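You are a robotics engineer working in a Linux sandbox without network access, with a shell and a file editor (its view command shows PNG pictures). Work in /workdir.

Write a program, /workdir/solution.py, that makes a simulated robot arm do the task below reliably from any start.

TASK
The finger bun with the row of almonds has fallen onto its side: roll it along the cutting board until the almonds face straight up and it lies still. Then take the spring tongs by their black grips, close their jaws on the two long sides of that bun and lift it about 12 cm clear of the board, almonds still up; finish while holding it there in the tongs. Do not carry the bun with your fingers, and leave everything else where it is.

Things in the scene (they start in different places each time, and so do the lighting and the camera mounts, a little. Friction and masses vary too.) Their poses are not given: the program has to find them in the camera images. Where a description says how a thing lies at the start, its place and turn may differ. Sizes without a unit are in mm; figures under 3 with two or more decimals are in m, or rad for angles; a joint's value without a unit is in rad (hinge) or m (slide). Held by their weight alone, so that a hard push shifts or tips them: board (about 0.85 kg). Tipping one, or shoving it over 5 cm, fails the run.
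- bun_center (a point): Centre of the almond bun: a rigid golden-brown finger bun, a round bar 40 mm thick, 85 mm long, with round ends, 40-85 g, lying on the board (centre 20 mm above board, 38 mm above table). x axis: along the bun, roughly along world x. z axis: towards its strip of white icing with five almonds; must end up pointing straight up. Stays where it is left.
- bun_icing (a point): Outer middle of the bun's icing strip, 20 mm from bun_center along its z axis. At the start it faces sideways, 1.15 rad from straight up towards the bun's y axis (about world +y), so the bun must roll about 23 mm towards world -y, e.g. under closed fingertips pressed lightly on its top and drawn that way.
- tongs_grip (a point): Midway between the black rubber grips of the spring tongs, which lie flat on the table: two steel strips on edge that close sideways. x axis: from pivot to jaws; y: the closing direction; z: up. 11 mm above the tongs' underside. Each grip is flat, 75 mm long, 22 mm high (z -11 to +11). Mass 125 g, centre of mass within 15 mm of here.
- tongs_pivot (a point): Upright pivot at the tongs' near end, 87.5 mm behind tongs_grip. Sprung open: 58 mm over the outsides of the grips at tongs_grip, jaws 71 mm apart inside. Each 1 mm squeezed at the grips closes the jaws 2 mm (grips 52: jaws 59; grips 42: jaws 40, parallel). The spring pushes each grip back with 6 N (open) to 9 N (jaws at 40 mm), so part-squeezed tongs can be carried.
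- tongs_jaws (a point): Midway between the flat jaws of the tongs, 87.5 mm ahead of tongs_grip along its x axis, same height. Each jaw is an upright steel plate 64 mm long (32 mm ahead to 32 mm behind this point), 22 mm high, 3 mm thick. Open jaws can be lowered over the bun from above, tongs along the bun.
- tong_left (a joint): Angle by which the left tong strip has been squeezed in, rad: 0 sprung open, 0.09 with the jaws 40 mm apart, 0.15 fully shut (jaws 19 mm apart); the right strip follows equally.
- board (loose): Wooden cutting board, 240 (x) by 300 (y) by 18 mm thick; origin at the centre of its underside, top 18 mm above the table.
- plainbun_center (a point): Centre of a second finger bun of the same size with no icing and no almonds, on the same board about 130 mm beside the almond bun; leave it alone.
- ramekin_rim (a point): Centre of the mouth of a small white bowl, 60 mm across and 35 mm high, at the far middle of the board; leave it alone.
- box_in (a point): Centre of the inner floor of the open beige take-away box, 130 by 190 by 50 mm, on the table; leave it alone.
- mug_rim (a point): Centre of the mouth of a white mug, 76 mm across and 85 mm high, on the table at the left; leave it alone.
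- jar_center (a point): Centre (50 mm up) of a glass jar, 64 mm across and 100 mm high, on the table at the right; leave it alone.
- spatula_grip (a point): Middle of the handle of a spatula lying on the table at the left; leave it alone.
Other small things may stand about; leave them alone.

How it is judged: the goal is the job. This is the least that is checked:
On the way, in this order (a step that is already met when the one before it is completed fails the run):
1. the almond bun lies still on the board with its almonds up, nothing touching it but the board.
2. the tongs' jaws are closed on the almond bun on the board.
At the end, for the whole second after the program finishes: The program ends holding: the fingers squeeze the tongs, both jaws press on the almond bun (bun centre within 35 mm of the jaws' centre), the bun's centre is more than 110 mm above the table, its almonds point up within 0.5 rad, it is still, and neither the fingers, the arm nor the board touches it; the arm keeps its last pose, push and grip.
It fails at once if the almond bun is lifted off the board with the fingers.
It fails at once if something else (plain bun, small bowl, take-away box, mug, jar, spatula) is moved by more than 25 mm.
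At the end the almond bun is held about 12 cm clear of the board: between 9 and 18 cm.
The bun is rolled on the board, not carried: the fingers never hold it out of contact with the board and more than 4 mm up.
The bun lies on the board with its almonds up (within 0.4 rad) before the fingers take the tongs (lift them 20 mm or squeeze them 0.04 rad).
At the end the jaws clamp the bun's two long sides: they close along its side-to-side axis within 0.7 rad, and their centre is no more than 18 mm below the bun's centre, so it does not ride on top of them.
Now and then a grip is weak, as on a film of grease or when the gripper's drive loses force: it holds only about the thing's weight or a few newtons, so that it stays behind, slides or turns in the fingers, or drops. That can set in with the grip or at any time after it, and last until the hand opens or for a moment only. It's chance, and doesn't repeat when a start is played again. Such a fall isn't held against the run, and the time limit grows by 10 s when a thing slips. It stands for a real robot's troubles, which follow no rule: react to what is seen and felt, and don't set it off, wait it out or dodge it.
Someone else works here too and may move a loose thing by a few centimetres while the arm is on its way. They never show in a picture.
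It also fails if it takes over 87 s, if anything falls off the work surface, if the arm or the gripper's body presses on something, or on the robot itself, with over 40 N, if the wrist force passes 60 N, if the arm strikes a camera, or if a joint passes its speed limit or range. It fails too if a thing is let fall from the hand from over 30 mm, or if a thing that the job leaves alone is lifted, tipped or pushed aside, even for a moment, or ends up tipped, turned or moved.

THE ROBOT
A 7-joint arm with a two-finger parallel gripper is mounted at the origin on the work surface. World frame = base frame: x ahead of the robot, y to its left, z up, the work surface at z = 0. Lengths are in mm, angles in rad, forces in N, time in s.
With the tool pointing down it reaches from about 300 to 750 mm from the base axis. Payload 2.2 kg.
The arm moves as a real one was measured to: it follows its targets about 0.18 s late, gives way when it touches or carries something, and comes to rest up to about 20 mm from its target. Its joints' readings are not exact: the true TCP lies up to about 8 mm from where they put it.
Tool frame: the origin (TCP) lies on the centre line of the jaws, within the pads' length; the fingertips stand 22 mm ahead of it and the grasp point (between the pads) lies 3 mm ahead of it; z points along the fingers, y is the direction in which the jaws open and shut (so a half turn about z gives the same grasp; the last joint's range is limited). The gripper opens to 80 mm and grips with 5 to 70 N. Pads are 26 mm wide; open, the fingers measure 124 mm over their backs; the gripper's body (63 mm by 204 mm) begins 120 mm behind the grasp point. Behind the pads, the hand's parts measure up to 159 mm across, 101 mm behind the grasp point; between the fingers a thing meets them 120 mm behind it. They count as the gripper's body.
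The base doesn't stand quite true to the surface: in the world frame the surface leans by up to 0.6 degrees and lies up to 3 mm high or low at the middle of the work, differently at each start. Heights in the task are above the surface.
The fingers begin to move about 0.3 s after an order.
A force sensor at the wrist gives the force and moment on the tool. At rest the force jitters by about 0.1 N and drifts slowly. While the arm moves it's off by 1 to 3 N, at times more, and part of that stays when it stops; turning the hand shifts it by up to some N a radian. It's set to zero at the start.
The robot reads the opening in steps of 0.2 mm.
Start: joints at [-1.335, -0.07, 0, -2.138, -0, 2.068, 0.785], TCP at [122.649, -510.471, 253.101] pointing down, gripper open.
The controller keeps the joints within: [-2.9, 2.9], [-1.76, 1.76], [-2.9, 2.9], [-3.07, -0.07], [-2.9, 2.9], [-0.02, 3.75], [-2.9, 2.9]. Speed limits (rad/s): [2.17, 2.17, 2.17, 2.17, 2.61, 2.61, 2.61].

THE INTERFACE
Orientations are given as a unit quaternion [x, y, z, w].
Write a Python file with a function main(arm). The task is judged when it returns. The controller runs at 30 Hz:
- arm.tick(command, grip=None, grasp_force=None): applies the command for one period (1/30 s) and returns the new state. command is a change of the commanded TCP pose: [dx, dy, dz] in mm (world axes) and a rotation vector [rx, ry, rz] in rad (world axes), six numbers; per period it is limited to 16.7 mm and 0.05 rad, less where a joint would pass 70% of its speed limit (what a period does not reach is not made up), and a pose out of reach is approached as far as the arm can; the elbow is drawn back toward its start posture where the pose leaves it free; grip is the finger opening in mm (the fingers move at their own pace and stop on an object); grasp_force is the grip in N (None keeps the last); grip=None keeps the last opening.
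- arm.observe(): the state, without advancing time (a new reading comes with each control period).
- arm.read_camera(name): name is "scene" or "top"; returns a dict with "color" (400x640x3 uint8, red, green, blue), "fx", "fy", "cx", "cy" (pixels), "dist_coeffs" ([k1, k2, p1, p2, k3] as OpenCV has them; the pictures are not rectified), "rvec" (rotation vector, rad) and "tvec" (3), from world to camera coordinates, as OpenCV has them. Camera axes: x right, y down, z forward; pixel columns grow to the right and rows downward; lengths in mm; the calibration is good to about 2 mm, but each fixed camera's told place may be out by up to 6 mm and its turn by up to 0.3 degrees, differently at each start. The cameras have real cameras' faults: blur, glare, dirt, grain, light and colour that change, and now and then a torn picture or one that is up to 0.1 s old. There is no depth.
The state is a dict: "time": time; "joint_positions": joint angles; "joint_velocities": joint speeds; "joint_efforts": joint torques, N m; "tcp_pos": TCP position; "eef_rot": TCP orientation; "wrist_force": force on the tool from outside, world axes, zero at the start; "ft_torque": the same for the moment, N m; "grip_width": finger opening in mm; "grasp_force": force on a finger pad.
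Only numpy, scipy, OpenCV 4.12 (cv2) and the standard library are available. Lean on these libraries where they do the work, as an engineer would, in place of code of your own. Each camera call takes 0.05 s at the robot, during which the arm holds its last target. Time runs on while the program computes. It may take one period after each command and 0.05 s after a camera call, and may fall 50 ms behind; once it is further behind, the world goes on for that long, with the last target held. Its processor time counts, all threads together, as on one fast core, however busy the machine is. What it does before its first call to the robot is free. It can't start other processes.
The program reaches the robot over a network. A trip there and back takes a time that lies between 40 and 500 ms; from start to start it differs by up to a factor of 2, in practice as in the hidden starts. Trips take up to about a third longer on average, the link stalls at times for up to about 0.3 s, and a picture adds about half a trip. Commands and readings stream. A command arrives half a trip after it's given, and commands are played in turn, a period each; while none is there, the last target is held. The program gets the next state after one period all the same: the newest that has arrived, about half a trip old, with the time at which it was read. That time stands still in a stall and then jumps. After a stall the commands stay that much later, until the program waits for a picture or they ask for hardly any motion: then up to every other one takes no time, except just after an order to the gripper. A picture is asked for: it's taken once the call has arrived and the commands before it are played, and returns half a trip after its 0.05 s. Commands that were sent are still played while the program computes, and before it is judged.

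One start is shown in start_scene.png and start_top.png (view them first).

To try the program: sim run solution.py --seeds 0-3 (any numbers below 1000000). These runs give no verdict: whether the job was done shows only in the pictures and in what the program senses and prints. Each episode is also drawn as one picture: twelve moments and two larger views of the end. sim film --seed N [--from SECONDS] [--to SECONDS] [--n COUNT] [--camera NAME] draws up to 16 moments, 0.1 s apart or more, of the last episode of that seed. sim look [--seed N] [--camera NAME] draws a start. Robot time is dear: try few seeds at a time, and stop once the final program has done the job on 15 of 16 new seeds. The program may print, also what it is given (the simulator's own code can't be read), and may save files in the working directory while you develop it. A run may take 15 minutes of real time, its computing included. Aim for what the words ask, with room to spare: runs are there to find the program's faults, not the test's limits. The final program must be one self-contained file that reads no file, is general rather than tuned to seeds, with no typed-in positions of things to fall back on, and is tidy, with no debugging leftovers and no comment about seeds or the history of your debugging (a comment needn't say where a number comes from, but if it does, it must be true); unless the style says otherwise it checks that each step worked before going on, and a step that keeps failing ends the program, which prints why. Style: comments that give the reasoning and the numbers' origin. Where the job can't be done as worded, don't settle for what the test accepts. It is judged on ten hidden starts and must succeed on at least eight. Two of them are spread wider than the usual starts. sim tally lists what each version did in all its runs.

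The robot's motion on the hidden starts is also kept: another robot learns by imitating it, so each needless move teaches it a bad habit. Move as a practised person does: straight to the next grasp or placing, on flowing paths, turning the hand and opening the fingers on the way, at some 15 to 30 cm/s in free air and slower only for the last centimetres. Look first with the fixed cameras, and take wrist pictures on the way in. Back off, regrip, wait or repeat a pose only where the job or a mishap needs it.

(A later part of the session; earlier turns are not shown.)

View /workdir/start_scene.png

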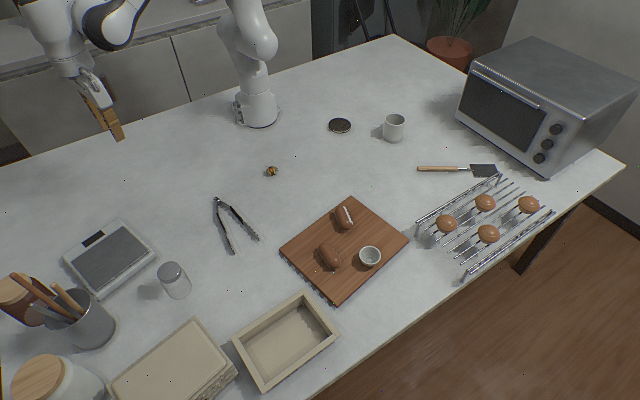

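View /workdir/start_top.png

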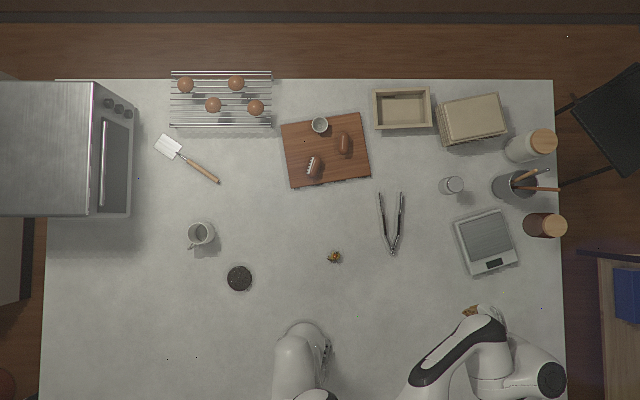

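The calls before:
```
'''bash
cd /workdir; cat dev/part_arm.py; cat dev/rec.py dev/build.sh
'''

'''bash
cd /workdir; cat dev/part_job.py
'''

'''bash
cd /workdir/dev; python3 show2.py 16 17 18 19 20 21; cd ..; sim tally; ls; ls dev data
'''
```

```text


# =============================== Moving the arm ===============================

RATE = 30
# Spring model of the controller and the joints' friction (SI units), matched to a logged test move.
JOINT_SPRING = np.diag([40.0, 30, 50, 25, 35, 25, 10])
FLANGE_SPRING = np.diag([400.0, 400, 400, 15, 15, 15])
FRICTION = np.array([0.8, 1.15, 0.68, 1.05, 0.6, 0.56, 0.52])
TORQUE_BIAS = np.array([-0.4, -1.15, -0.17, 1.05, -0.2, 0.12, 0.0])
TRAVEL, APPROACH, NEAR = 270.0, 160.0, 60.0     # mm/s: free air, up and down, last centimetres
TURN_RATE = 1.25        # rad/s; the controller allows 1.5, and the friction lead needs some of that


def jacobians(joints):
    """Jacobians (m, rad) at the flange and at the TCP."""
    pivots, spins = joint_lines(joints)
    return [np.vstack([np.cross(spins, pivots[-1] + out * spins[-1] - pivots).T / 1000, spins.T])
            for out in (TO_FLANGE, TO_TCP)]


def wrist_margin(place, yaw):
    """How far the last joint stays from its limits (2.9) with the tool down at this place and yaw."""
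    return 2.9 - abs(np.arctan2(place[1], place[0]) + np.pi / 4 - yaw)


def travel_time(start, end, speed=TRAVEL):
    change = end - start
    return max(np.linalg.norm(change[:3]) / speed, np.abs(change[3:]).max() / TURN_RATE, 0.01)


class Hand:
    """Moves the TCP through poses (x, y, z, yaw, pitch) of the tool's x axis, fingers down."""

    def __init__(self, arm):
        self.arm = arm
        self.state = arm.observe()
        self.sent = (self.position, Rotation.from_quat(self.state["eef_rot"]))
        heading = self.sent[1].apply([1, 0, 0])
        self.pose = np.r_[self.position, np.arctan2(heading[1], heading[0]), 0.0]
        self.lead = np.zeros(6)
        self.opening, self.squeeze = None, None
        self.pressing = False
        self.load = 0.0                     # weight in the fingers
        self.lifts = [0.0] * 3              # the last upward forces
        self.tare = 0.0

    @property
    def position(self):
        return self.state["tcp_pos"]

    @property
    def width(self):
        return self.state["grip_width"]

    @property
    def velocity(self):
        return 1000 * jacobians(self.state["joint_positions"])[1][:3] @ self.state["joint_velocities"]

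    @property
    def push(self):
        """How hard the hand presses down, since the last picture was taken in free air."""
        return np.mean(self.lifts) - self.tare

    def step(self, pose=None):
        """One control period towards `pose` (default: stay).

        Friction alone would leave the TCP up to 10 mm short. So the target is led by just the
        stretch of the controller's springs that overcomes most of each joint's friction in the
        direction that joint still has to go; all of it would make the arm hunt.
        """
        if pose is not None:
            self.pose = np.array(pose, float)
        turn = Rotation.from_matrix(axes(*self.pose[3:]) * [1, -1, -1])
        error = np.r_[(self.pose[:3] - self.position) / 1000,
                      (turn * Rotation.from_quat(self.state["eef_rot"]).inv()).as_rotvec()]
        if self.pressing:
            error[2] = 0            # the height difference is the pressing force, not a way to go
        at_flange, at_tcp = jacobians(self.state["joint_positions"])
        inverse, speeds = np.linalg.pinv(at_tcp), self.state["joint_velocities"]
        useful = inverse @ at_tcp @ speeds
        to_go = inverse @ error - 0.13 * useful         # 0.13 s of travel precede this order's effect
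        # The rest of the joints' speed is the elbow swinging back, which also sets their friction.
        torque = TORQUE_BIAS + 0.85 * FRICTION * np.tanh(to_go / 0.004 + (speeds - useful) / 0.015)
        torque += self.load * at_tcp[2]
        stretch = at_tcp @ np.linalg.solve(JOINT_SPRING + at_flange.T @ FLANGE_SPRING @ at_flange, torque)
        self.lead += 0.3 * (stretch - self.lead)
        shift = self.pose[:3] + 1000 * self.lead[:3] - self.sent[0]
        twist = (Rotation.from_rotvec(self.lead[3:]) * turn * self.sent[1].inv()).as_rotvec()
        # The controller drops what exceeds 16.7 mm or 0.05 rad a period, so carry that over here.
        share = min(1, 16 / (np.linalg.norm(shift) + 1e-9), 0.049 / (np.linalg.norm(twist) + 1e-9))
        self.sent = (self.sent[0] + share * shift, Rotation.from_rotvec(share * twist) * self.sent[1])
        self.state = self.arm.tick(share * np.r_[shift, twist], grip=self.opening, grasp_force=self.squeeze)
        self.lifts = self.lifts[1:] + [self.state["wrist_force"][2]]

    def path(self, legs, blend=0.5):
        """Poses, one a period, along straight legs [(pose, mm/s)...]; averaging them over `blend`
        seconds rounds the corners and ramps the speed up and down."""
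        poses, times = [self.pose], [0.0]
        for pose, speed in legs:
            times.append(times[-1] + travel_time(poses[-1], pose, speed))
            poses.append(pose)
        window = np.hanning(int(blend * RATE) + 2)[1:-1]
        clock = np.arange(1 - len(window), np.ceil(times[-1] * RATE) + len(window)) / RATE
        return np.column_stack([np.convolve(np.interp(clock, times, column), window / window.sum(), "valid")
                                for column in np.transpose(poses)])

    def move(self, legs, until=None, blend=0.5):
        """Follow the legs; True if `until()` cut the move short."""
        for pose in self.path(legs, blend):
            self.step(pose)
            if until and until():
                return True
        return False

    def wait(self, seconds, until):
        """Hold the pose; True as soon as `until()` holds."""
        for _ in range(round(seconds * RATE)):
            if until():
                return True
            self.step()
        return until()

    def settle(self):
        """Let the arm catch up. A picture may be 0.1 s old: at 15 mm/s that is 1.5 mm."""
        self.wait(0.8, lambda: np.linalg.norm(self.velocity) < 15
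                  and np.linalg.norm(self.pose[:3] - self.position) < 8)

    def look(self, camera):
        picture = Picture(self.arm.read_camera(camera))
        self.state = self.arm.observe()
        self.tare = self.state["wrist_force"][2]        # the sensor drifts; pictures are taken at rest
        return picture


_main = main
_t=[0]
def note(*a):
    print('%.1f'%_t[0], *[('%.2f'%x if isinstance(x,(float,np.floating)) else x) for x in a])
def main(arm):
    import pickle, glob, sys
    np.set_printoptions(precision=2, suppress=True, linewidth=200)
    log, pics = [], []
    class Rec:
        def observe(s): return arm.observe()
        def tick(s, c, grip=None, grasp_force=None):
            st = arm.tick(c, grip=grip, grasp_force=grasp_force)
            log.append((sys._getframe(1).f_locals['self'].pose.copy(), c, grip, st)); _t[0]=st['time']; return st
        def read_camera(s, n):
            f = arm.read_camera(n); pics.append((n, f, arm.observe())); return f
    try:
        _main(Rec())
    finally:
        k = len(glob.glob('/workdir/data/run*.pkl')); print('run', k)
        pickle.dump((log, pics), open('/workdir/data/run%03d.pkl' % k, 'wb'))
cd /workdir/dev; cat part_vision.py part_arm.py part_job.py | grep -v '^ *note(' > ../solution.py; cat part_vision.py part_arm.py part_job.py rec.py > try.py
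```

```text


# =============================== The job ===============================

HOVER_Z = 115.0         # TCP; the fingertips pass 35 mm over the buns and hide little from the camera
CARRY_Z = 120.0         # tongs_grip; their underside clears the 100 mm jar
LIFT = 120.0
TONGS_WEIGHT = 0.125 * 9.81
PRESS = 5.0             # N on the bun: plenty to roll it, and the arm gives about 1 mm for each
TIP_CLEARANCE = 3.5     # fingertips above the table at the grips, so the pads cover most of them
CARRY_WIDTH = 55.0      # squeezed 3 mm, so the spring holds the tongs in; the jaws stay over 60 mm apart
CARRY_OPENING = 0.06    # each strip's angle then
CARRY_FORCE = 25.0      # well over the spring's 9 N
CLAMP_FORCE = 45.0      # (45 - 9) / 2 = 18 N a jaw, and pad friction for the bun's leverage
CLAMPED = (36.0, 45.0)  # finger opening on the bun: 42 less the pads' give; shut on nothing it is under 32
UPRIGHT = 0.25          # roll that is left alone; 0.4 is the task's limit
TRIES = 3               # for each step


class Mishap(Exception):
    """A step did not have the effect it should."""


def require(condition, complaint):
    if not condition:
        raise Mishap(complaint)


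def clearance(jaws, yaw, pitch, balls):
    """Least distance between balls (x, y, z, radius) and the tongs and fingers lowered to `jaws`."""
    x, y, z = ((balls[:, :3] - jaws) @ axes(yaw, pitch)).T
    x, y = x + GRIP_TO_JAWS, np.abs(y)

    def distance(middle, half_length, half_width, underside):
        outside = np.array([np.abs(x - middle) - half_length, y - half_width, underside - z])
        return np.linalg.norm(np.maximum(outside, 0), axis=0) + np.minimum(outside.max(0), 0)

    tongs = distance(5, 115, np.interp(x, (-110, -38, 120), (8, 26, 37)), -TONGS_HALF_HEIGHT)
    fingers = distance(0, 13, CARRY_WIDTH / 2 + 22, TIP_CLEARANCE - TONGS_HALF_HEIGHT)
    return (np.minimum(tongs, fingers) - balls[:, 3]).min()


def icing_shows(pic, usable, centre):
    """Whether most of an upright bun's icing is in view, if its centre is there."""
    return crop(usable, pic.project(centre + BUN_R * UP), 6).mean() > 0.4


class Job:
    """Things are kept where the scene camera sees them, at their nominal heights; `reach` turns
    such a point into the arm's coordinates."""

    def __init__(self, arm):
        self.hand = Hand(arm)
        self.empty = None               # first scene picture: the background for the fingers
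        self.gap = np.zeros(3)          # scene camera's idea of a place less the top camera's
        self.seen_at = np.zeros(3)      # where the scene camera sees the fingers less where they are told
        self.seen_at_board = np.zeros(3)    # the same, as measured over the board
        self.table_z = 0.0              # the surface in the arm's coordinates, felt through the bun
        self.board = self.bowl = self.bun = self.plain = None
        self.bun_view = None            # scene view in which the bun was last located
        self.bun_measured = False       # its pose has been seen, not just predicted
        self.disturbed = False          # it was moved or dropped: look at the whole board again
        self.grip = self.tongs_yaw = None       # the tongs, where they last lay
        self.parking = None             # (grip, yaw) where they were first taken: a free place
        self.way = 0                    # while they are held: 1 if jaws lie along tool x, -1 if against
        self.depth = 0.0                # tongs_grip ahead of the TCP
        self.dip = 0.0                  # how far they have turned nose down in the fingers
        self.clamped_at = None          # hand pose in which the bun was clamped

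    def reach(self, point):
        """Shift a point as the fingers are, then slide it along its ray to its true height."""
        ray = point - self.empty.eye
        return point - self.seen_at + ray * (self.table_z + self.seen_at[2]) / ray[2]

    # ---- Looking ----

    def look_top(self):
        top = self.hand.look("top")
        top.eye += self.gap
        return top

    def clear_view(self, pic, blockers=()):
        fingers, rest = robot_solids(self.hand.state, self.seen_at)
        return pic.clear_of([*fingers, *rest, *blockers])

    def board_view(self, pic, blockers=()):
        """The picture with a mask of where it shows only board and buns."""
        rim = bowl_rim(self.bowl)
        bowl = np.vstack([rim, rim - (BOWL_RIM_Z - BOARD_TOP) * UP])
        on_board = pic.cover([board_solid(self.board)[1::2]], -2)
        return pic, on_board * pic.clear_of([bowl]) * self.clear_view(pic, blockers)

    def look_at_hand(self, opening=None):
        """Scene picture at rest; renews the fingers' offset. `opening` is that of held tongs."""
        hand = self.hand
        hand.settle()
        scene, seen_at = hand.look("scene"), self.seen_at
        for _ in range(2):              # the second pass has its masks in the right place
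            grip, yaw, pitch = self.held_tongs()
            held = tongs_solids(grip + seen_at, yaw, pitch, opening) if self.way else ()
            score, seen_at = find_fingers(scene, self.empty, hand.state, seen_at, *held)
        note('fingers', score, seen_at)
        if score > 0.5:
            self.seen_at = seen_at
        return scene

    def look_at_held_tongs(self, opening):
        """Check that the tongs have not turned in the fingers.
        Returns the picture, and their solids and the middle of their jaws as the camera sees them."""
        scene = self.look_at_hand(opening)
        grip, yaw, pitch = self.held_tongs()
        grip, dips = grip + self.seen_at, spread(1.4, 0.1)
        presence = tongs_presence(scene, self.empty, self.clear_view(scene), grip, yaw, pitch + dips, opening)
        best = presence.argmax()
        note('dip', dips[best], presence[best], presence[len(dips) // 2])
        if abs(dips[best]) > 0.15 and presence[best] > presence[len(dips) // 2] + 0.06:
            self.dip = dips[best]
            raise Mishap("the tongs have turned in the fingers")
        solids = sum(tongs_solids(grip, yaw, pitch, opening), [])
        return scene, solids, grip + GRIP_TO_JAWS * axes(yaw, pitch)[:, 0]

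    def survey_board(self, top, scene, rolls):
        """Find the board and all on it. Its outline shows in both cameras and ties them together."""
        score, board = find_board(top, self.clear_view(top))
        require(score > 0.3, "the board is not to be seen")
        _, self.board = match_board(scene, self.clear_view(scene), board, np.zeros(1), 25)
        shift = np.r_[self.board[:2] - board[:2], 0]
        self.gap, top.eye = self.gap + shift, top.eye + shift
        self.bowl = find_bowl(top, self.board)
        views = [self.board_view(top), self.board_view(scene)]
        score, bun = find_bun(views, self.board, rolls)
        require(score > 0.5, "the almonds are not to be seen on the board")
        self.bun, self.bun_view, self.bun_measured, self.disturbed = bun, views[1], True, False
        self.plain = find_plain_bun(views, self.bun)
        note('survey', score, self.bun, self.plain, self.gap)

    def survey(self):
        """Find everything, from a pose in which the arm is out of the top camera's way."""
        top, scene = self.look_top(), self.hand.look("scene")
        if self.bun is None:                                # the bun still lies as the task says
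            self.empty = scene
            self.survey_board(top, scene, [FALLEN_ROLL])
            if abs(self.bun[3] - FALLEN_ROLL) < 0.3:        # agrees with the task, whose figure is exact
                self.bun = with_roll(self.bun, FALLEN_ROLL)
        else:
            self.survey_board(top, scene, [-FALLEN_ROLL, 0.0, FALLEN_ROLL])
        score, grip, yaw = TongsView(top, top.reachable() * self.clear_view(top)).find()
        note('tongs', score, grip, yaw)
        require(score > 0.5, "the tongs are not to be seen")
        self.grip, self.tongs_yaw = grip, yaw

    def check_bun(self, top, scene):
        """Measure the bun again where it should be; if it is not there, search the board."""
        views = [self.board_view(top), self.board_view(scene)]
        score, bun = max((search_bun(*view, self.bun, spread(0.2, 0.1), 18) for view in views), key=lambda f: f[0])
        note('check', score, bun - self.bun)
        if score > 0.65 and not self.disturbed:
            bun = fit_bun(views[::-1], bun)
            note('fit', bun - self.bun)
            self.bun, self.bun_view, self.bun_measured = bun, views[1], True
        else:
            self.survey_board(top, scene, [-FALLEN_ROLL, 0.0, FALLEN_ROLL])

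    # ---- Planning ----

    def plan_tongs(self, start, bun):
        """Cheapest way from hand pose `start` to the tongs and on to the bun.

        The grips can be taken with the hand either way round, and the jaws can come from either
        end of the bun. The last joint's range rules some ways out, and the handle must miss the
        bowl and the other bun, if need be by slanting up over them.
        Returns (cost in s, hand yaw at the grips, hand yaw at the bun, tongs' pitch).
        """
        balls = np.vstack([np.c_[bowl_rim(self.bowl), np.zeros(16)], np.c_[bun_core(self.plain), np.full(5, BUN_R)]])
        ways = []
        for heading, pitch in itertools.product(bun[2] + np.array([0, np.pi]), (0.0, 0.15, 0.3, 0.45)):
            jaws = np.r_[bun[:2], self.jaws_height(pitch)]
            over = jaws - GRIP_TO_JAWS * axes(heading)[:, 0]
            risk = (max(0, 12 - clearance(jaws, heading, pitch, balls)) + 4 * pitch
                    + 8 * (np.cos(heading) < 0)                     # from the far end the hand hides the bun
                    + 0.1 * max(0, np.hypot(*over[:2]) - 720))      # near the end of the arm's reach
            for half_turns, turns in itertools.product(range(-2, 3), range(-2, 2)):
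                take = np.r_[self.grip, wrap(self.tongs_yaw) + half_turns * np.pi, 0]
                clamp = np.r_[over, heading + (half_turns % 2) * np.pi + 2 * np.pi * turns, 0]
                limits = sum(500 * max(0, 0.06 - wrist_margin(p, p[3])) for p in (take, clamp))
                turning = abs(take[3] - start[3]) + abs(clamp[3] - take[3])
                cost = travel_time(start, take) + travel_time(take, clamp) + 0.2 * turning + risk + limits
                ways.append((cost, take[3], clamp[3], pitch))
        return min(ways)

    @staticmethod
    def jaws_height(pitch):
        """Level with the bun's middle, unless the slanted jaws' tips would touch the board."""
        return max(BUN_Z, BOARD_TOP + 4 + JAW_HALF_LENGTH * np.sin(pitch) + TONGS_HALF_HEIGHT * np.cos(pitch))

    def rolled_bun(self):
        """The bun's pose after one stroke. The 24 mm fingertip edge suffices for 1.3 rad of roll."""
        angle = np.clip(self.bun[3], -1.3, 1.3)
        return self.bun - np.r_[BUN_R * angle * axes(self.bun[2])[:2, 1], 0, angle, 0, 0]

    def stroke(self):
        """(TCP on the bun's top at the start of the stroke, the stroke).

        The top moves twice as far as the centre, so the bun's crest travels back under the
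        fingertips by the distance rolled; starting half of that off centre keeps it under them.
        """
        way = np.r_[self.rolled_bun()[:2] - self.bun[:2], 0]
        return self.reach(np.r_[self.bun[:2], BUN_Z]) - way / 2 + (BUN_R + FINGERTIP) * UP, 2 * way

    # ---- Moves ----

    def travel(self, goal, opening):
        """Rise clear, cross to `goal`, and set the fingers on the way."""
        hand = self.hand
        legs = [(goal, TRAVEL)]
        if hand.pose[2] < HOVER_Z - 5:
            legs.insert(0, (np.r_[hand.pose[:2], HOVER_Z, hand.pose[3:]], APPROACH))
        for pose in hand.path(legs):
            if hand.position[2] > HOVER_Z - 25:
                hand.opening, hand.squeeze = opening, CARRY_FORCE
            hand.step(pose)
        hand.opening, hand.squeeze = opening, CARRY_FORCE
        hand.wait(1.2, lambda: abs(hand.width - opening) < 2)

    def lower(self, goal, clear):
        """Descend to `goal`, in line with it for the last `clear` mm; True if something is met."""
        hand = self.hand
        if np.linalg.norm(goal[:2] - hand.pose[:2]) > 15:       # the arm lags, so line up sooner
            clear += 15
        # Moving puts up to 3 N of error on the force reading.
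        met = hand.move([(goal + [0, 0, clear, 0, 0], APPROACH), (goal, NEAR)], lambda: hand.push > 5, blend=0.4)
        if met:
            hand.pose[2] = hand.position[2] + 2
        return met

    def carry(self, legs, holds):
        """Follow the legs; False as soon as `holds()` has failed for longer than a jolt lasts."""
        recent = collections.deque([True], maxlen=4)

        def lost():
            recent.append(holds())
            return not any(recent)

        return not self.hand.move(legs, lost)

    def holds_tongs(self):
        """The spring pushes back with 6 N or more, and forces the fingers open if they are weak."""
        return self.hand.state["grasp_force"] > 3 and self.hand.width < CARRY_WIDTH + 2.5

    def holds_bun(self):
        return CLAMPED[0] < self.hand.width < CLAMPED[1] and self.hand.state["grasp_force"] > 15

    def held_tongs(self):
        """(tongs_grip, yaw, pitch) of the tongs, if they are still as they were gripped."""
        yaw, pitch = self.hand.pose[3:]
        return self.hand.position - self.depth * axes(yaw, pitch)[:, 2], yaw + np.pi * (self.way < 0), self.way * pitch

    def pose_for_jaws(self, yaw, pitch):
        """Hand pose that puts the jaws round the bun, for this hand yaw and tongs' pitch."""
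        jaws = self.reach(np.r_[self.bun[:2], BUN_Z]) + (self.jaws_height(pitch) - BUN_Z) * UP
        frame = axes(yaw, self.way * pitch)
        return np.r_[jaws - self.way * GRIP_TO_JAWS * frame[:, 0] + self.depth * frame[:, 2], yaw, self.way * pitch]

    # ---- The steps ----

    def roll_bun(self):
        """Draw the closed fingertips across the bun's top, their edge along the stroke."""
        hand = self.hand
        start, _ = self.stroke()
        hovers = [np.r_[start[:2], HOVER_Z, self.bun[2] + k * np.pi / 2, 0] for k in (-3, -1, 1, 3)]
        hover = min((h for h in hovers if wrist_margin(h, h[3]) > 0.12),
                    key=lambda h: travel_time(hand.pose, h) + 0.2 * abs(h[3] - hand.pose[3])
                    + self.plan_tongs(h, self.rolled_bun())[0])
        self.travel(hover, 0.0)

        scene = self.look_at_hand()
        self.seen_at_board = self.seen_at
        score, bun = follow_bun(self.bun_view, self.board_view(scene), self.bun)
        note('follow', score, bun - self.bun)
        require(score > 0.5, "the bun is no longer where it was")
        self.disturbed |= np.linalg.norm(bun[:2] - self.bun[:2]) > 6
        yaw, self.bun = hover[3] + bun[2] - self.bun[2], bun

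        # The top's height is known to some 10 mm only, so feel for it. A touch also stops the
        # hand, which tells it from the force error of braking.
        start, stroke = self.stroke()
        touched = hand.move([(np.r_[start + 12 * UP, yaw, 0], 100), (np.r_[start - 22 * UP, yaw, 0], 25)],
                            lambda: hand.push > 1.5 and hand.velocity[2] > -12, blend=0.3)
        note('touch', hand.position - start)
        require(touched and abs(hand.position[2] - start[2]) < 13, "the fingertips did not find the bun's top")
        self.table_z += hand.position[2] - start[2]

        end = hand.position + stroke
        hand.pose[:3], hand.pressing = hand.position - PRESS * UP, True
        path, sink = hand.path([(np.r_[end - PRESS * UP, yaw, 0], 40)], blend=0.4), 0.0
        for pose in [*path, *[path[-1]] * 15]:
            if (end - hand.position) @ stroke < np.linalg.norm(stroke):     # within 1 mm
                break
            sink = np.clip(sink + 1.5 * (PRESS - hand.push) / RATE, -5, 6)
            hand.step(pose - [0, 0, sink, 0, 0])
        hand.pressing = False
        note('rolled', hand.position - end)
        self.bun, self.bun_measured = self.rolled_bun(), False      # to be checked from over the tongs

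    def take_tongs(self):
        """Check the bun from above the tongs and, if it is upright, grip them.
        Returns the hand's yaw and the tongs' pitch for the bun, or None if it needs more rolling."""
        hand = self.hand
        _, yaw, _, _ = self.plan_tongs(hand.pose, self.bun)
        self.travel(np.r_[self.reach(self.grip)[:2], HOVER_Z, yaw, 0], 80.0)
        top = None if self.bun_measured else self.look_top()        # the arm settles meanwhile
        scene = self.look_at_hand()
        if top:
            self.check_bun(top, scene)
        if abs(self.bun[3]) > UPRIGHT:
            return None
        score, grip, tongs_yaw = TongsView(scene, self.clear_view(scene)).track(self.grip, self.tongs_yaw)
        note('tongs', score, grip - self.grip, tongs_yaw - self.tongs_yaw)
        require(score > 0.5, "the tongs are no longer where they were")
        self.grip, self.tongs_yaw = grip, tongs_yaw
        _, yaw, bun_yaw, pitch = self.plan_tongs(hand.pose, self.bun)
        note('plan', yaw, bun_yaw, pitch)
        if abs(yaw - hand.pose[3]) > 1:     # what has moved calls for the hand the other way round
            hand.move([(np.r_[hand.pose[:3], yaw, 0], TRAVEL)])

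        # Fallen tongs may lie on the board, or lean on its edge.
        local = (grip - np.r_[self.board[:2], 0]) @ axes(self.board[2])
        floor = BOARD_TOP if (np.abs(local[:2]) - BOARD_HALF).max() < 20 else 0.0
        grip = self.reach(scene.on_plane(scene.project(grip), floor + TONGS_HALF_HEIGHT))
        goal = np.r_[grip + (TIP_CLEARANCE + FINGERTIP - TONGS_HALF_HEIGHT) * UP, yaw, 0]
        if self.lower(goal, 35):
            require(hand.position[2] < goal[2] + 10, "the fingers came down on something")
        hand.opening = CARRY_WIDTH          # they start 0.3 s later, when the arm has arrived
        gripped = hand.wait(1.5, lambda: self.holds_tongs() and hand.width < CARRY_WIDTH + 1)
        note('gripped', hand.position - goal[:3], hand.width, hand.state['grasp_force'])
        self.way, self.depth = round(np.cos(yaw - tongs_yaw)), hand.position[2] - grip[2]
        self.parking = self.parking or (self.grip, tongs_yaw)
        require(gripped, "the fingers did not close on the tongs")
        return bun_yaw, pitch

    def clamp_bun(self, yaw, pitch):
        """Carry the tongs over the bun, look, lower them round it and squeeze."""
        hand = self.hand
        self.seen_at, hand.load = self.seen_at_board, TONGS_WEIGHT
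        goal = self.pose_for_jaws(yaw, pitch)
        short = 30 * self.way * axes(yaw)[:2, 0]        # keeps the near jaw from hiding the icing
        height = CARRY_Z + self.table_z + self.depth
        hover = np.r_[goal[:2] - short, height + GRIP_TO_JAWS * np.sin(pitch), goal[3:]]
        legs = [(np.r_[hand.pose[:2], height, hand.pose[3:]], 200), (hover, TRAVEL)]
        require(self.carry(legs, self.holds_tongs), "the tongs slipped from the fingers")

        # Jaws that close off centre roll the bun by 0.05 rad a millimetre, so aim once more.
        scene, tongs, _ = self.look_at_held_tongs(CARRY_OPENING)
        view = self.board_view(scene, tongs)
        if icing_shows(*view, np.r_[self.bun[:2], BUN_Z]):
            _, bun = search_bun(*view, self.bun, spread(0.45, 0.15), 55)
            score, bun = search_bun(*view, bun, spread(0.1, 0.05), 8)
            note('bun', score, bun - self.bun)
            require(score > 0.55, "the bun is no longer where it was")
            yaw, self.bun = yaw + bun[2] - self.bun[2], bun

        goal = self.pose_for_jaws(yaw, pitch)
        require(self.holds_tongs(), "the tongs slipped from the fingers")
        require(not self.lower(goal, 32), "the tongs came down on something")
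        require(self.holds_tongs(), "the tongs slipped from the fingers")
        hand.opening, hand.squeeze = 30.0, CLAMP_FORCE
        hand.wait(1.5, lambda: hand.state["grasp_force"] > 0.8 * CLAMP_FORCE)
        self.clamped_at = goal
        note('clamped', hand.position - goal[:3], hand.width, hand.state['grasp_force'])
        require(self.holds_bun(), "the jaws did not close on the bun")

    def lift_bun(self):
        """Lift straight up, and see that the bun has come along, almonds up."""
        legs = [(self.hand.pose + [0, 0, LIFT, 0, 0], APPROACH)]
        require(self.carry(legs, self.holds_bun), "the bun slipped from the jaws")
        scene, tongs, jaws = self.look_at_held_tongs(0.0)
        near_jaw = min(tongs[-2:], key=lambda jaw: np.linalg.norm(jaw.mean(0) - scene.eye))
        usable = self.clear_view(scene) * scene.clear_of([near_jaw], 1)     # its ribs look like almonds
        if icing_shows(scene, usable, jaws):
            scores = [search_bun(scene, usable, np.r_[jaws[:2], self.bun[2], roll, self.bun[4:]], np.zeros(1), 12,
                                 jaws[2], margin=0)[0] for roll in spread(0.3, 0.3)]
            note('lifted', np.array(scores), 'roll was', self.bun[3])
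            require(max(scores) > 0.45, "the almonds do not show between the jaws")
        require(self.holds_bun(), "the bun slipped from the jaws")

    # ---- After a mishap ----

    def set_down(self, goal, lever):
        """Lower the tongs to hand pose `goal`. If they have turned in the fingers, the end that
        hangs `lever` from the grips lands first, and the hand swings down about it to level them."""
        hand = self.hand
        ahead = np.sign(self.dip) * self.way * axes(goal[3])[:, 0]
        arc = [goal + np.r_[lever * ((1 - np.cos(a)) * ahead + np.sin(a) * UP), 0, 0]
               for a in np.linspace(abs(self.dip), 0, 5)]
        legs = [(arc[0] + [0, 0, 30, 0, 0], APPROACH)] + [(pose, NEAR) for pose in arc]
        if hand.move(legs, lambda: hand.push > 18):
            hand.pose[2] = hand.position[2]
        hand.settle()
        self.dip = 0.0

    def recover(self):
        """Put down what is still held. Returns whether it is known where the tongs are."""
        hand = self.hand
        if self.clamped_at is not None:
            if self.holds_bun():
                hand.squeeze = 22.0         # still holds the bun, but lets the tongs turn back
                self.set_down(self.clamped_at, GRIP_TO_JAWS)
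            hand.opening = CARRY_WIDTH
            hand.wait(1.0, lambda: hand.width > CARRY_WIDTH - 1)
        known = False
        if self.way:
            stayed = np.linalg.norm(hand.position[:2] - self.reach(self.grip)[:2]) < 20
            held = hand.state["grasp_force"] > 1 or hand.width > CARRY_WIDTH + 2.5
            if held and not (stayed and hand.position[2] < 50):
                self.park_tongs()
            known = held or (stayed and self.clamped_at is None)
            self.bun_measured, self.disturbed = stayed and self.clamped_at is None, not stayed
            hand.opening = 80.0             # opening also renews a grip that has gone weak
            hand.wait(1.0, lambda: hand.width > 70)
        self.way, self.dip, self.clamped_at, hand.load = 0, 0.0, None, 0.0
        return known

    def park_tongs(self):
        """Lay the tongs back where they first lay; end for end they take up the same room."""
        hand = self.hand
        self.grip, yaw = self.parking
        place = self.reach(self.grip) + self.depth * UP
        yaw = min((y for y in wrap(yaw) + np.pi * spread(2, 1) if wrist_margin(place, y) > 0.06),
                  key=lambda y: abs(y - hand.pose[3]))
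        self.tongs_yaw = yaw + np.pi * (self.way < 0)
        height = CARRY_Z + self.table_z + self.depth + 120 * abs(np.sin(self.dip))
        if np.linalg.norm(hand.pose[:2] - place[:2]) > 20:
            hand.move([(np.r_[hand.pose[:2], max(height, hand.pose[2]), hand.pose[3:]], APPROACH),
                       (np.r_[place[:2], height, yaw, 0], TRAVEL)])
        self.set_down(np.r_[place, yaw, 0], GRIP_TO_JAWS + JAW_HALF_LENGTH)

    def step_back(self):
        """Draw in towards the base, to near the least reach, out of the top camera's way."""
        hand = self.hand
        self.travel(np.r_[hand.pose[:2] * 330 / np.linalg.norm(hand.pose[:2]), 170, hand.pose[3], 0], 80.0)
        hand.settle()

    def run(self):
        """Work through the steps; after a mishap tidy up, look again and go on from what is seen.
        Returns None when the job is done, or else the reason for giving up."""
        failures, rolls, known = collections.Counter(), 0, False
        while True:
            try:
                if not known:
                    self.survey()
                    known = True
                if abs(self.bun[3]) > UPRIGHT:
                    if rolls > TRIES:
                        return "the bun does not stay with its almonds up"
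                    self.roll_bun()
                    rolls += 1
                plan = self.take_tongs()
                if plan:
                    self.clamp_bun(*plan)
                    self.lift_bun()
                    return None
            except Mishap as mishap:
                print(f"{self.hand.state['time']:.1f} s: {mishap}")
                failures[str(mishap)] += 1
                if known:               # otherwise the survey itself failed, and needs only new pictures
                    known = self.recover()
                    if not known:
                        self.step_back()
                if failures[str(mishap)] == TRIES:
                    return f"{mishap}, {TRIES} times"


def main(arm):
    trouble = Job(arm).run()
    print(f"Gave up: {trouble}." if trouble else "Done: the bun is held in the tongs, almonds up.")
```

```text
version 1, dev/cap.py: 2 runs, on seeds 0-1; peak wrist force 0 N, highest fall 0 mm, largest shift of a thing to be left alone 0 mm
version 2, dev/cap.py: 12 runs, on seeds 2-13; peak wrist force 0 N, highest fall 0 mm, largest shift of a thing to be left alone 0 mm
version 3, dev/cap.py: 14 runs, on seeds 2-15; peak wrist force 0 N, highest fall 0 mm, largest shift of a thing to be left alone 0 mm
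version 4, dev/probe.py: 1 runs, on seeds 2; peak wrist force 16 N, highest fall 0 mm, largest shift of a thing to be left alone 0 mm
version 5, dev/try.py: 2 runs, on seeds 3,5; peak wrist force 5 N, highest fall 0 mm, largest shift of a thing to be left alone 0 mm
version 6, dev/try.py: 4 runs, on seeds 0,4,9,12; peak wrist force 12 N, highest fall 2 mm, largest shift of a thing to be left alone 3 mm
version 7, dev/try.py: 4 runs, on seeds 0,4,9,12; peak wrist force 6 N, highest fall 0 mm, largest shift of a thing to be left alone 0 mm
version 8, dev/try.py: 6 runs, on seeds 1,6-8,10,12; peak wrist force 6 N, highest fall 0 mm, largest shift of a thing to be left alone 0 mm
version 9, dev/try.py: 6 runs, on seeds 10-15; peak wrist force 7 N, highest fall 0 mm, largest shift of a thing to be left alone 0 mm
The program as it stands hasn't run.
data
dev
pics
solution.py
start_scene.png
start_top.png
data:
P.pkl
cap00.pkl
cap01.pkl
cap02.pkl
cap03.pkl
cap04.pkl
cap05.pkl
cap06.pkl
cap07.pkl
cap08.pkl
cap09.pkl
cap10.pkl
cap11.pkl
cap12.pkl
cap13.pkl
cap14.pkl
cap15.pkl
fits.pkl
probe.pkl
run000.pkl
run001.pkl
run002.pkl
run003.pkl
run004.pkl
run005.pkl
run006.pkl
run007.pkl
run008.pkl
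run009.pkl
run010.pkl
run011.pkl
run012.pkl
run013.pkl
run014.pkl
run015.pkl
run016.pkl
run017.pkl
run018.pkl
run019.pkl
run020.pkl
run021.pkl
views.pkl

dev:
armsim.py
build.sh
cap.py
common.py
ed.py
id.py
id2.py
id3.py
id4.py
job_keep.py
kin.py
mk.py
o0.5.txt
o0.8.txt
o0.txt
o1.txt
o2.txt
o3.txt
part_arm.py
part_job.py
part_vision.py
probe.py
rec.py
show.py
show2.py
show3.py
t1.py
t10.py
t11.py
t12.py
t13.py
t2.py
t3.py
t5.py
t6.py
t7.py
t8.py
t9.py
tr.py
try.py
tune.py
v1.py
v2.py
v3.py
v4.py
vis.py
```

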